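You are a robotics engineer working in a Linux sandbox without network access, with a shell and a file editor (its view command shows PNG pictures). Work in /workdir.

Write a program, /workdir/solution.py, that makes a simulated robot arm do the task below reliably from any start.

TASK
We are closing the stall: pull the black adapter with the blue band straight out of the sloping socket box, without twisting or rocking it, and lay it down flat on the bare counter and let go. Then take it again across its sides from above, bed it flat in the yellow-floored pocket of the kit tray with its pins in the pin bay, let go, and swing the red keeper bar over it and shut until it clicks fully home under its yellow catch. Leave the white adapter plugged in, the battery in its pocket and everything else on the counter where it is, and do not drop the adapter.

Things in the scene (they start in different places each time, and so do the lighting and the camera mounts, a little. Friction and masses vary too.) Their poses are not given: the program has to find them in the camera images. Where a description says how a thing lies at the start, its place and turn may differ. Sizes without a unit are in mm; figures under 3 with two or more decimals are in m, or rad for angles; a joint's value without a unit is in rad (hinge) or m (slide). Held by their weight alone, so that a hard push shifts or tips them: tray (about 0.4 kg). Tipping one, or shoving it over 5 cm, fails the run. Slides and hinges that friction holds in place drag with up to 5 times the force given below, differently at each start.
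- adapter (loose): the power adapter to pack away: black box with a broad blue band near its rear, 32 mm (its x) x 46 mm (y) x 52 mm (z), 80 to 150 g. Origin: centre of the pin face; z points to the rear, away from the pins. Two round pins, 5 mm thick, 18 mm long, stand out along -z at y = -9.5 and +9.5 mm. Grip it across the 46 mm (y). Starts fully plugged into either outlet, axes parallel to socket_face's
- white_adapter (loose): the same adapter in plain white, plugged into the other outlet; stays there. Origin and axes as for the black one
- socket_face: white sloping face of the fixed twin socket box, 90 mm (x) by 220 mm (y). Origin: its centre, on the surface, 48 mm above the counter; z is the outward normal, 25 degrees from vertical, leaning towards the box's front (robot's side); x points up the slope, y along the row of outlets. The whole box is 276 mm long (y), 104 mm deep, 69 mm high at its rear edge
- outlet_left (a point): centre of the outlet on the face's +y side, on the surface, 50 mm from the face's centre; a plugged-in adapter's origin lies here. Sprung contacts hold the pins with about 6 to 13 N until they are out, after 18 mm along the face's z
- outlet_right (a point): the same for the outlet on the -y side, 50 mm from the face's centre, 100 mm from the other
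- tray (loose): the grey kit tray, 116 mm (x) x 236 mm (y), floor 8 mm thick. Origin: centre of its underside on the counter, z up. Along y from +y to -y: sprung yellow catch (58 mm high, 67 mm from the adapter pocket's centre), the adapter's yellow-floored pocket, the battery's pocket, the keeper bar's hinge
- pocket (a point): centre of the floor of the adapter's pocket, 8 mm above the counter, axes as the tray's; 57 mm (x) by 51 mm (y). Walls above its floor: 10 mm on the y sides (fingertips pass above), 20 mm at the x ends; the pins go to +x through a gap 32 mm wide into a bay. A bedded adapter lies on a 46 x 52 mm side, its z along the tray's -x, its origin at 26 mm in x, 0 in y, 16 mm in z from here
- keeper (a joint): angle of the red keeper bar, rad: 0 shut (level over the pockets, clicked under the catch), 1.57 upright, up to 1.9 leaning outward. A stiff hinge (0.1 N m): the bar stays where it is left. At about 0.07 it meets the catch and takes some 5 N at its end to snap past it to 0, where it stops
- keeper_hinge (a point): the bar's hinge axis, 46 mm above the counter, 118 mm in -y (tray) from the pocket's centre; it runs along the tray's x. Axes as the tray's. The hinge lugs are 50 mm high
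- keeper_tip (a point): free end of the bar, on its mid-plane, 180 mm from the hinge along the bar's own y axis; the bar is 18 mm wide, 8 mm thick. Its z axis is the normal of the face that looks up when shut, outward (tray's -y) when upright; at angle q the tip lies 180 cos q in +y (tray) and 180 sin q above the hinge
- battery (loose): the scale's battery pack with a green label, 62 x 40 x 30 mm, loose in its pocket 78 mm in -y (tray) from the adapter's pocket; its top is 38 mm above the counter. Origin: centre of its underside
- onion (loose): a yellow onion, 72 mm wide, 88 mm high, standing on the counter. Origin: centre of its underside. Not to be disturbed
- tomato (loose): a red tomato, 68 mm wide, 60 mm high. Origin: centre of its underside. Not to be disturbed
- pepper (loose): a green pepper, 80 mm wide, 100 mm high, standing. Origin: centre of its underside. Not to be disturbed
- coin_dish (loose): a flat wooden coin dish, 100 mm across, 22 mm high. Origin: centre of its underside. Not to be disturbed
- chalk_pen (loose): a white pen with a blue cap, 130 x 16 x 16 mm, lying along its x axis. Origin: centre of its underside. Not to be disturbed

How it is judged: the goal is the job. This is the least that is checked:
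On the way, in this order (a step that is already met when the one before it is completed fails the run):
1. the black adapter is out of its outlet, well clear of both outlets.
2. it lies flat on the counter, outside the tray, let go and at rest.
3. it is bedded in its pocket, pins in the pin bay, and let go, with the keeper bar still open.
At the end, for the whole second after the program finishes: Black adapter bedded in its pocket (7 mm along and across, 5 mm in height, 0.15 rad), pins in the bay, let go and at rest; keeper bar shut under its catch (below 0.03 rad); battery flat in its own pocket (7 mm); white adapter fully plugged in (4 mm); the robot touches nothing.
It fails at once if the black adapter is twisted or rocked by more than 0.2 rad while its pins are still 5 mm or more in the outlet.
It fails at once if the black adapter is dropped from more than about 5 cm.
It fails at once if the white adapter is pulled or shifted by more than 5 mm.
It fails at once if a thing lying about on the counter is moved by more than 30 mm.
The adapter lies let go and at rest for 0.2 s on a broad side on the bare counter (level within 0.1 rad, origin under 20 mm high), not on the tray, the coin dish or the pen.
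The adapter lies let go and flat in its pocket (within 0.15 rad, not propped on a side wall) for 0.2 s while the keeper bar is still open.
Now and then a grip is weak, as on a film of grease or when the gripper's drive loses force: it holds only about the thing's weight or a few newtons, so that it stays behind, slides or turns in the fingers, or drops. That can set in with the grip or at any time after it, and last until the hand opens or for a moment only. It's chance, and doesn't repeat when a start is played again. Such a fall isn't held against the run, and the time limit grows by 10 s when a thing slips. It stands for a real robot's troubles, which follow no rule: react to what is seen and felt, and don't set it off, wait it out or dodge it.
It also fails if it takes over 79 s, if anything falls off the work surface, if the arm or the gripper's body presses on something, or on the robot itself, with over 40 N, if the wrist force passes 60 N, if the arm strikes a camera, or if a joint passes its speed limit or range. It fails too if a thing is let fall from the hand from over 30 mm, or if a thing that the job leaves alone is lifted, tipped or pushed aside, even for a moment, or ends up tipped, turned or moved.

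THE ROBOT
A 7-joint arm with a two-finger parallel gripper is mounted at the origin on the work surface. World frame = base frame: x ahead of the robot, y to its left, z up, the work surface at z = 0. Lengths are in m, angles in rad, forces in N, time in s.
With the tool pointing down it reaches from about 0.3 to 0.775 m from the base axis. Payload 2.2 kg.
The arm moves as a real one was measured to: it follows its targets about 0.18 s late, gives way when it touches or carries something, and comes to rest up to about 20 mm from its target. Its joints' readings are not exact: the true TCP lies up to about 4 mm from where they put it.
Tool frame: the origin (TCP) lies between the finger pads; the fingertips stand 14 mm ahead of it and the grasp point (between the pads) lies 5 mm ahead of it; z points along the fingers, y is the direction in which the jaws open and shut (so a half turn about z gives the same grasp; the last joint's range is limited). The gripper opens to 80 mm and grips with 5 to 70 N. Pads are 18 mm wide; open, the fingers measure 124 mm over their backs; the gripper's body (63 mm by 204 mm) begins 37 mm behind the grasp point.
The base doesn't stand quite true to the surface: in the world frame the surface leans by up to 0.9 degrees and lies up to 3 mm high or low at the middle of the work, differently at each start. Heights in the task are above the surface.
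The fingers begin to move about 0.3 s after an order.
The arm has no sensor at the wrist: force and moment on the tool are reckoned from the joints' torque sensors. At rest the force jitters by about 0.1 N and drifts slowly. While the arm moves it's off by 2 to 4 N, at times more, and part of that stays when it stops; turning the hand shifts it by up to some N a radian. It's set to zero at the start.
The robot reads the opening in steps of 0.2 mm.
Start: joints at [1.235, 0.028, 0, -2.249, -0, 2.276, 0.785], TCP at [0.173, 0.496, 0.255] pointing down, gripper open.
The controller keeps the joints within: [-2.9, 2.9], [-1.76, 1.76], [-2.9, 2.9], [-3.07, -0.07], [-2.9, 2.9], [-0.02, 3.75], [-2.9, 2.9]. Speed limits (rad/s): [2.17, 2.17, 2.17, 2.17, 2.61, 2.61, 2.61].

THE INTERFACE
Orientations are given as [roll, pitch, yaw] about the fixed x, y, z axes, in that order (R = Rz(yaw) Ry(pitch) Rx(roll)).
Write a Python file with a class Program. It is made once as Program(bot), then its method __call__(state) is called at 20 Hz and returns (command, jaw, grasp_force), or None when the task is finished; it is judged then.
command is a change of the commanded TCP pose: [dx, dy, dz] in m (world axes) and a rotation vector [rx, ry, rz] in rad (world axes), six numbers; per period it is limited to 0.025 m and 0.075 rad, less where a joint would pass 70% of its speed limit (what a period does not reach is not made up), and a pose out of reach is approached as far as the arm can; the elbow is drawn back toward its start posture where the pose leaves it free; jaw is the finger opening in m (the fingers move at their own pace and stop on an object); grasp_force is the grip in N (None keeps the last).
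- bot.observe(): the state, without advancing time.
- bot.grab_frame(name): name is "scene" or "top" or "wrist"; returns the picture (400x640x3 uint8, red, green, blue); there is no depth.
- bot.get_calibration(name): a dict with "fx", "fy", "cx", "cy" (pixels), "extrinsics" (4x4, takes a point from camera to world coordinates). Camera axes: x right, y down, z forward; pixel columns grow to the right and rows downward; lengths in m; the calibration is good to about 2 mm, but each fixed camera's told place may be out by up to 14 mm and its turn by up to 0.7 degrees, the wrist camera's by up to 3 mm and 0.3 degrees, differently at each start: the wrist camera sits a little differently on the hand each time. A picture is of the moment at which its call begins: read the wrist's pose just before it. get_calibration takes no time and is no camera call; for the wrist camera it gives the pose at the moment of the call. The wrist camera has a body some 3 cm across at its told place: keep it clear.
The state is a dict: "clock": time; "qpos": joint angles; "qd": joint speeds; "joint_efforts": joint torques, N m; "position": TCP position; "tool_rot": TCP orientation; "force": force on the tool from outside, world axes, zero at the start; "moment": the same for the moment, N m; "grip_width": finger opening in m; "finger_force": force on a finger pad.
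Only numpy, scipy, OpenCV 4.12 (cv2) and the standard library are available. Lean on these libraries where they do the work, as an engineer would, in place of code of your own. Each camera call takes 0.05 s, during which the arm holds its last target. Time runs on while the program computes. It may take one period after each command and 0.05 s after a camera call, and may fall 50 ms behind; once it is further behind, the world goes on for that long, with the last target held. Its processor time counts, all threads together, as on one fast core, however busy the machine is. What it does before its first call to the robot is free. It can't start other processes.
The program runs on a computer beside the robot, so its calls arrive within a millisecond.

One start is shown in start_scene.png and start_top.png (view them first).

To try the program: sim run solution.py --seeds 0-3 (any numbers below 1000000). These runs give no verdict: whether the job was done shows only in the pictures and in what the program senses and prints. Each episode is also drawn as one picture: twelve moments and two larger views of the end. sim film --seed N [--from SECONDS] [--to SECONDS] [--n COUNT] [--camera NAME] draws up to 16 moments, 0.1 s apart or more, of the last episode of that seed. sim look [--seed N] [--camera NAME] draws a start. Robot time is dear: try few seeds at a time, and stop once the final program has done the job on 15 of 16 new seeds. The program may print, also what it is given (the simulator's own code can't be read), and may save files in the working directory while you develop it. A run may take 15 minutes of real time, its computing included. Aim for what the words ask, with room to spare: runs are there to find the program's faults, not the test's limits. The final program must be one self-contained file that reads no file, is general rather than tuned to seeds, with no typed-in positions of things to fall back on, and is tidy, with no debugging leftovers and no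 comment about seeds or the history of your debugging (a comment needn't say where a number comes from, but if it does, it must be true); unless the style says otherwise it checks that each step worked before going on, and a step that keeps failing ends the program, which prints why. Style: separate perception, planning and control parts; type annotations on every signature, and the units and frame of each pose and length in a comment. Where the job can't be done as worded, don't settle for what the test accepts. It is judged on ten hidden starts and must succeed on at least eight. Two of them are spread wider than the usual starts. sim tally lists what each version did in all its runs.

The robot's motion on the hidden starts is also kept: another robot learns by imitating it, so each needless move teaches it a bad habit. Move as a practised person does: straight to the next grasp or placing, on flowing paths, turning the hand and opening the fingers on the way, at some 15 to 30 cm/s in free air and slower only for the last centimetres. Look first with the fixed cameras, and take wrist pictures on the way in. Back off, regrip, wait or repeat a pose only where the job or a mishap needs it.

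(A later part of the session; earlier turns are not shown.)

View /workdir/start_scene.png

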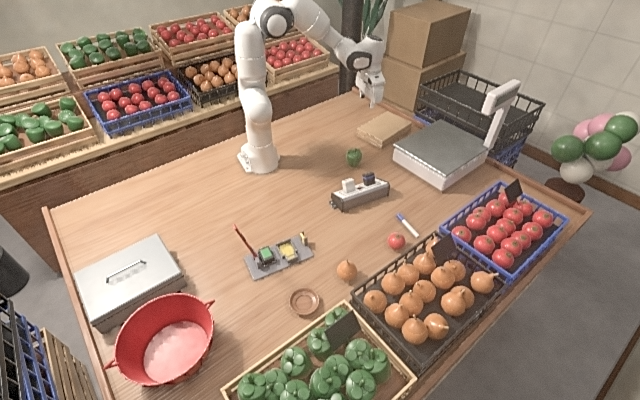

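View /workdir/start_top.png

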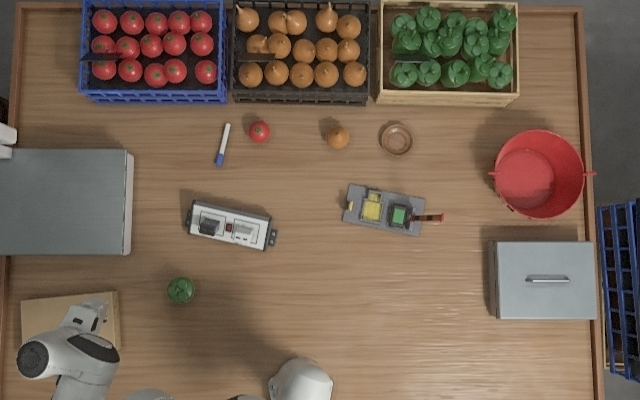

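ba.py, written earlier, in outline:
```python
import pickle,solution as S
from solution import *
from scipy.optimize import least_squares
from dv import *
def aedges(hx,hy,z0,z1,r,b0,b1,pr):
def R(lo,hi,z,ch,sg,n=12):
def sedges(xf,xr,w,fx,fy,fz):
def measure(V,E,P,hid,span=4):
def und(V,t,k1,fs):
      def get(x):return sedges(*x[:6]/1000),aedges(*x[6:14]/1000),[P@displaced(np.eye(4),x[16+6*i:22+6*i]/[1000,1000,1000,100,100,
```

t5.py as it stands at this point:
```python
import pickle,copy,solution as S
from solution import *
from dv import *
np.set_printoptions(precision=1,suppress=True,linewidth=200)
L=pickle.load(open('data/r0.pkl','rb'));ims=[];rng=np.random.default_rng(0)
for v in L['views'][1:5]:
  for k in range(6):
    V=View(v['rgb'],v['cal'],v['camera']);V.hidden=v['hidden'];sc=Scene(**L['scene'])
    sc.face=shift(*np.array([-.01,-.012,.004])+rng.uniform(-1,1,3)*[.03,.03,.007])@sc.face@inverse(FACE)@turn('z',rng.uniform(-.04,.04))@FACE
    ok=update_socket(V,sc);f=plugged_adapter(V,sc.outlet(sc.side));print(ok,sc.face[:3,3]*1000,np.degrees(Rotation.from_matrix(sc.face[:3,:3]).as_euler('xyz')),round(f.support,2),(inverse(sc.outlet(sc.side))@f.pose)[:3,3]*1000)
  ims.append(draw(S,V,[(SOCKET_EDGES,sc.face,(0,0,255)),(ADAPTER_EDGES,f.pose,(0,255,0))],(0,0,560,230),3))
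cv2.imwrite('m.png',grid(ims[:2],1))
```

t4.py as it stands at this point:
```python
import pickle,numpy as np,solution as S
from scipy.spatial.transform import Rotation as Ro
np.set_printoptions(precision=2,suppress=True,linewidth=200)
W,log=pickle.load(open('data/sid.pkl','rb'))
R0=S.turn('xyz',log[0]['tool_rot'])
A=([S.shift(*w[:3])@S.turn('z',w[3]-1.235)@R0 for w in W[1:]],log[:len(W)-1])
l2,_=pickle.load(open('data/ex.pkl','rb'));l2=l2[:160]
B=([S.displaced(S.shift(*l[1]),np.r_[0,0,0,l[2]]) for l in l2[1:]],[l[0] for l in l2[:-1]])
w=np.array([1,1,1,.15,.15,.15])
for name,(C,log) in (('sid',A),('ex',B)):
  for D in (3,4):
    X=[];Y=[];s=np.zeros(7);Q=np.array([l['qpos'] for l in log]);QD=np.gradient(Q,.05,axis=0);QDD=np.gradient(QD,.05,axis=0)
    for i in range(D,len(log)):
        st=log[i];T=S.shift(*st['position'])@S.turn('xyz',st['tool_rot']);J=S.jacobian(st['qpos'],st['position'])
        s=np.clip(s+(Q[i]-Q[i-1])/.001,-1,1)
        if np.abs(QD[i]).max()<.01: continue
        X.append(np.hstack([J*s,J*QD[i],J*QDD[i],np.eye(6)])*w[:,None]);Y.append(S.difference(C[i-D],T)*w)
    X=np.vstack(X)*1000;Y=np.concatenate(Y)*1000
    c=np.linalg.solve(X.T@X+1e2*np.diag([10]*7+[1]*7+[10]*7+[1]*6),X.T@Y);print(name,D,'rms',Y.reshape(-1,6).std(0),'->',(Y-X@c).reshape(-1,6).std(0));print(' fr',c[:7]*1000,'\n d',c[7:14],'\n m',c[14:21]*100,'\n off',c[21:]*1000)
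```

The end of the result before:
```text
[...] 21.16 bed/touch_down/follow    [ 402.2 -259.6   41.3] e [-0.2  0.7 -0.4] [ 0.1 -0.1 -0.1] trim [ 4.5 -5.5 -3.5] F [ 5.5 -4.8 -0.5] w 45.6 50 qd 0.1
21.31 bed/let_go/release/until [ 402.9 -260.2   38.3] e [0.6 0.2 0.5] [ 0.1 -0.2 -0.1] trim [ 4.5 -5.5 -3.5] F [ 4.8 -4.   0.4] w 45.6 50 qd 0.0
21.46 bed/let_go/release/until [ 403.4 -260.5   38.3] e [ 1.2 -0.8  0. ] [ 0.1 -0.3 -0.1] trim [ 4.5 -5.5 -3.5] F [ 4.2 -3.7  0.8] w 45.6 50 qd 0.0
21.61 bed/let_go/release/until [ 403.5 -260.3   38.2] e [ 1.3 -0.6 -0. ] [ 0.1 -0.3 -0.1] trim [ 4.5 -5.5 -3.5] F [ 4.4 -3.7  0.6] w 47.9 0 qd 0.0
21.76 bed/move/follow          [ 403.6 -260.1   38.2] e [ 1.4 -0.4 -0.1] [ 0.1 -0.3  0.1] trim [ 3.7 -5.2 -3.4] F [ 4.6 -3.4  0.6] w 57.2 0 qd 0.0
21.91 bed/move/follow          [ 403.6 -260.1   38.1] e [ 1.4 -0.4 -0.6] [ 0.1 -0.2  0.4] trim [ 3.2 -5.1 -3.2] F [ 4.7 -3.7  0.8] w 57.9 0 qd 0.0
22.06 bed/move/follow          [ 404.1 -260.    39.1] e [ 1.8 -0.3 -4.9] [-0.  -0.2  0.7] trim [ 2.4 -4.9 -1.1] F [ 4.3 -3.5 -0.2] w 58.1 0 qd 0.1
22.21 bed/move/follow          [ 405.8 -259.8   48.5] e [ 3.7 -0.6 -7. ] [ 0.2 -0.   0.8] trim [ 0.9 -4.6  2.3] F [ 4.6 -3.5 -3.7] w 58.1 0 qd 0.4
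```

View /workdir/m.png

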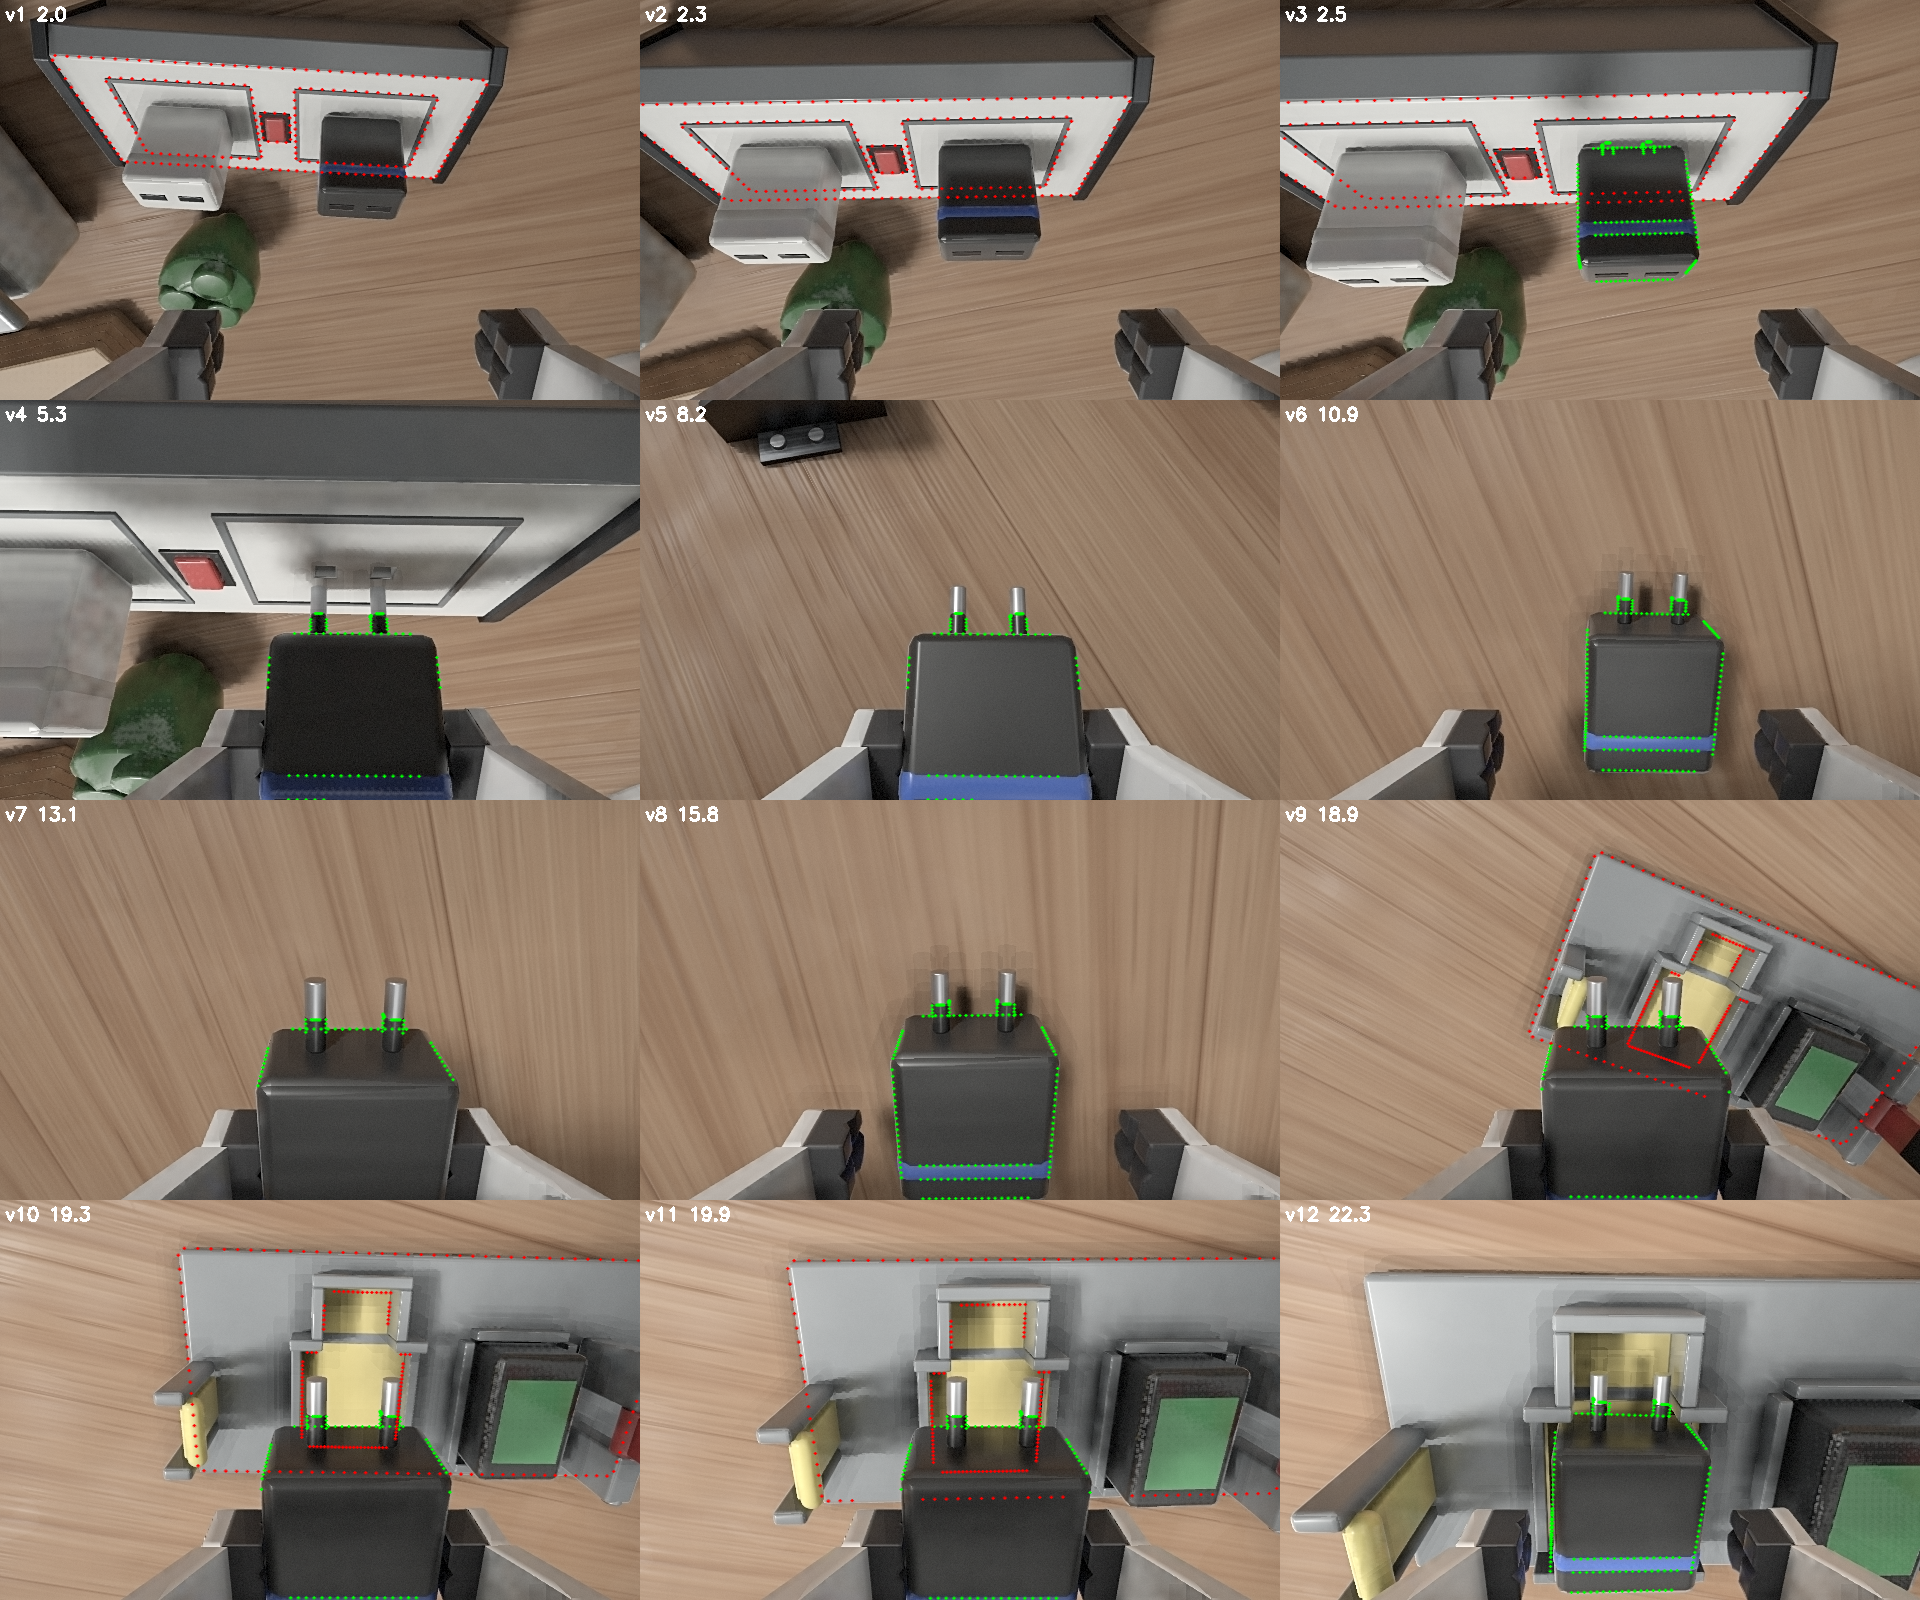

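```bash
cd /workdir; cat > ba3.py <<'E'
from ba import *
L=pickle.load(open('data/r0.pkl','rb'));mount=inverse(L['views'][1]['tool'])@L['views'][1]['camera']
Vs=[];Ps=[]
for i in(9,10,11):
    v=L['views'][i];V=View(v['rgb'],v['cal'],v['camera']);V.hidden=v['hidden'];A=[f[2] for f in L['fits'] if f[:2]==(i,'A')][-1];P=[f[2] for f in L['fits'] if f[:2]==(i,'T')][-1]
    V.hidden=V.masked([apply(A,ADAPTER_CORNERS),apply(A,PIN_CORNERS),apply(P,CATCH_CORNERS),apply(P,bar_corners(1.47))]);Vs.append(V);Ps.append(P)
for cal,st,im in pickle.load(open('data/ex.pkl','rb'))[1][5:7]:
    T=shift(*st['position'])@turn('xyz',st['tool_rot']);V=View(im,cal,T@mount);V.hidden=V.masked(finger_solids(T,.08)+[apply(P,CATCH_CORNERS)]);Vs.append(V)
    Ps.append(refine(V,TRAY_EDGES,slide_search(V,TRAY_EDGES,P,.012,V.hidden),(.003,)*3+(.005,)*3,6,V.hidden).pose)
def tedges(x0,y1,z,xf,yf,zf,b0,b1,gf,xw,yw,gw):
    parts=[R((x0,y1-.236),(x0+.116,y1),z,BLUE,1,30)]
    def e(a,b,o,h,sg,ol=True): parts.append(edge((*a,h),(*b,h),UP,(*o,0),YELLOW,sg,np.linalg.norm(np.subtract(a,b))/10,ol))
    e((-xf,-.02),(-xf,.02),(-1,0),zf,1);e((xf,-.012),(xf,.012),(1,0),zf,1,False);e((b0,-.012),(b0,.012),(-1,0),zf,1,False);e((b1,-.012),(b1,.012),(1,0),zf,1)
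    e((-xw,-.02),(-xw,.02),(1,0),.02,-1);e((b1,-.012),(b1,.012),(-1,0),.02,-1)
    for s in(-1,1):
        e((-.024,s*yf),(.02,s*yf),(0,s),zf,1);e((-.024,s*yw),(.02,s*yw),(0,-s),.01,-1);e((.038,s*gf),(.05,s*gf),(0,s),zf,1);e((.038,s*gw),(.05,s*gw),(0,-s),.02,-1);e((xw,s*.018),(xw,s*.023),(-1,0),.02,-1)
    return np.concatenate(parts)
x=np.r_[-45,83,-1,28.5,25.5,0,32.5,55,16,28.5,25.5,16,np.zeros(6*len(Vs))];x0=x.copy()
def get(x):return tedges(*x[:12]/1000),[P@displaced(np.eye(4),x[12+6*i:18+6*i]/[1000,1000,1000,300,300,100]) for i,P in enumerate(Ps)]
for it in range(4):
    E,P=get(x);M=[measure(V,E,p,V.hidden,6) for V,p in zip(Vs,P)]
    def res(x):
        E,P=get(x);return np.r_[np.concatenate([((lay_out(V,E,p[None])[0][0]-t)*n).sum(1)[ok] for V,p,(t,n,ok) in zip(Vs,P,M)]),(x-x0)*np.r_[[.1,.1,1,.1,.1,1,.1,.1,.1,1,1,1],[.1,.1,.1,.5,.5,.1]*len(Vs)]]
    r=least_squares(res,x,loss='soft_l1',f_scale=.5,max_nfev=10);x=r.x
print(x[:12],np.median(np.abs(r.fun)));E,P=get(x)
for p in P:print(p[:3,3]*1000,np.degrees(Rotation.from_matrix(p[:3,:3]).as_euler('xyz')))
cv2.imwrite('m.png',grid([draw(S,Vs[i],[(E,P[i],(0,0,255))],c,4) for i,c in((0,(260,40,500,240)),(2,(130,40,430,290)),(3,(400,140,640,340)),(4,(400,170,640,370)))for c in [c if i!=2 else (230,40,470,240)]],2))
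E
python3 ba3.py
cat > t4.py <<'E'
import pickle,sys,numpy as np,solution as S
np.set_printoptions(precision=2,suppress=True,linewidth=200)
w=np.array([1,1,1,.15,.15,.15])
for s in sys.argv[1:]:
    K=pickle.load(open(f'data/r{s}.pkl','rb'))['ticks'];t=np.array([k['st']['clock'] for k in K]);tc=np.array([k['tc'] for k in K])
    Q=np.array([k['st']['qpos'] for k in K]);QD=np.array([k['st']['qd'] for k in K]);QDD=np.gradient(QD,t,axis=0)
    X=[];Y=[];sl=np.zeros(7)
    for i in range(8,len(K)):
        st=K[i]['st'];T=S.shift(*st['position'])@S.turn('xyz',st['tool_rot']);J=S.jacobian(st['qpos'],st['position']);sl=np.clip(sl+(Q[i]-Q[i-1])/.001,-1,1)
        if np.abs(QD[i]).max()<.05 or 'touch' in K[i]['ph'] or 'unplug/move' in K[i]['ph']: continue
        y=np.mean([S.difference(K[np.searchsorted(tc,t[i]-d,'right')-1]['cmd'],T) for d in(.14,.19,.24)],0)
        X.append(np.hstack([J*sl,J*QD[i],J*QDD[i],np.eye(6),np.eye(6)[:,2:3]*(st['finger_force']>5)])*w[:,None]);Y.append(y*w)
    X=np.vstack(X)*1000;Y=np.concatenate(Y)*1000
    c=np.linalg.solve(X.T@X+1e2*np.diag([10]*7+[1]*7+[10]*7+[1]*7),X.T@Y);print(s,'rms',Y.reshape(-1,6).std(0),'->',(Y-X@c).reshape(-1,6).std(0));print(' fr',c[:7]*1000,'\n d',c[7:14],'\n m',c[14:21]*100,'\n off',c[21:]*1000)
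E
python3 t4.py 0
```

View /workdir/m.png

```text
[-46.24  82.36  -2.05  28.29  25.66  -0.19  33.29  55.36  15.98  28.56  25.4   16.14] 0.1370796522883148
[ 402.78 -261.74    8.38] [-0.04  0.01 11.03]
[ 403.99 -261.02    9.73] [-0.89  0.42 11.02]
[ 404.26 -260.48    8.68] [-0.24  0.26 11.15]
[ 400.24 -258.63   11.96] [-0.28  0.08 10.84]
[ 400.8  -256.73   10.22] [-0.34  0.18 10.67]
0 rms [7.24 4.62 9.16 1.73 2.15 4.48] -> [4.56 2.73 4.38 1.47 1.05 1.4 ]
 fr [ 0.76  6.64  1.92  4.25 11.52 14.9  14.65] 
 d [0.03 0.07 0.02 0.1  0.03 0.05 0.04] 
 m [ 0.68  0.17  0.26  0.38 -0.27  0.06 -0.24] 
 off [ 0.58 -0.67  2.07  6.96  2.39 -2.12 -1.73]
```

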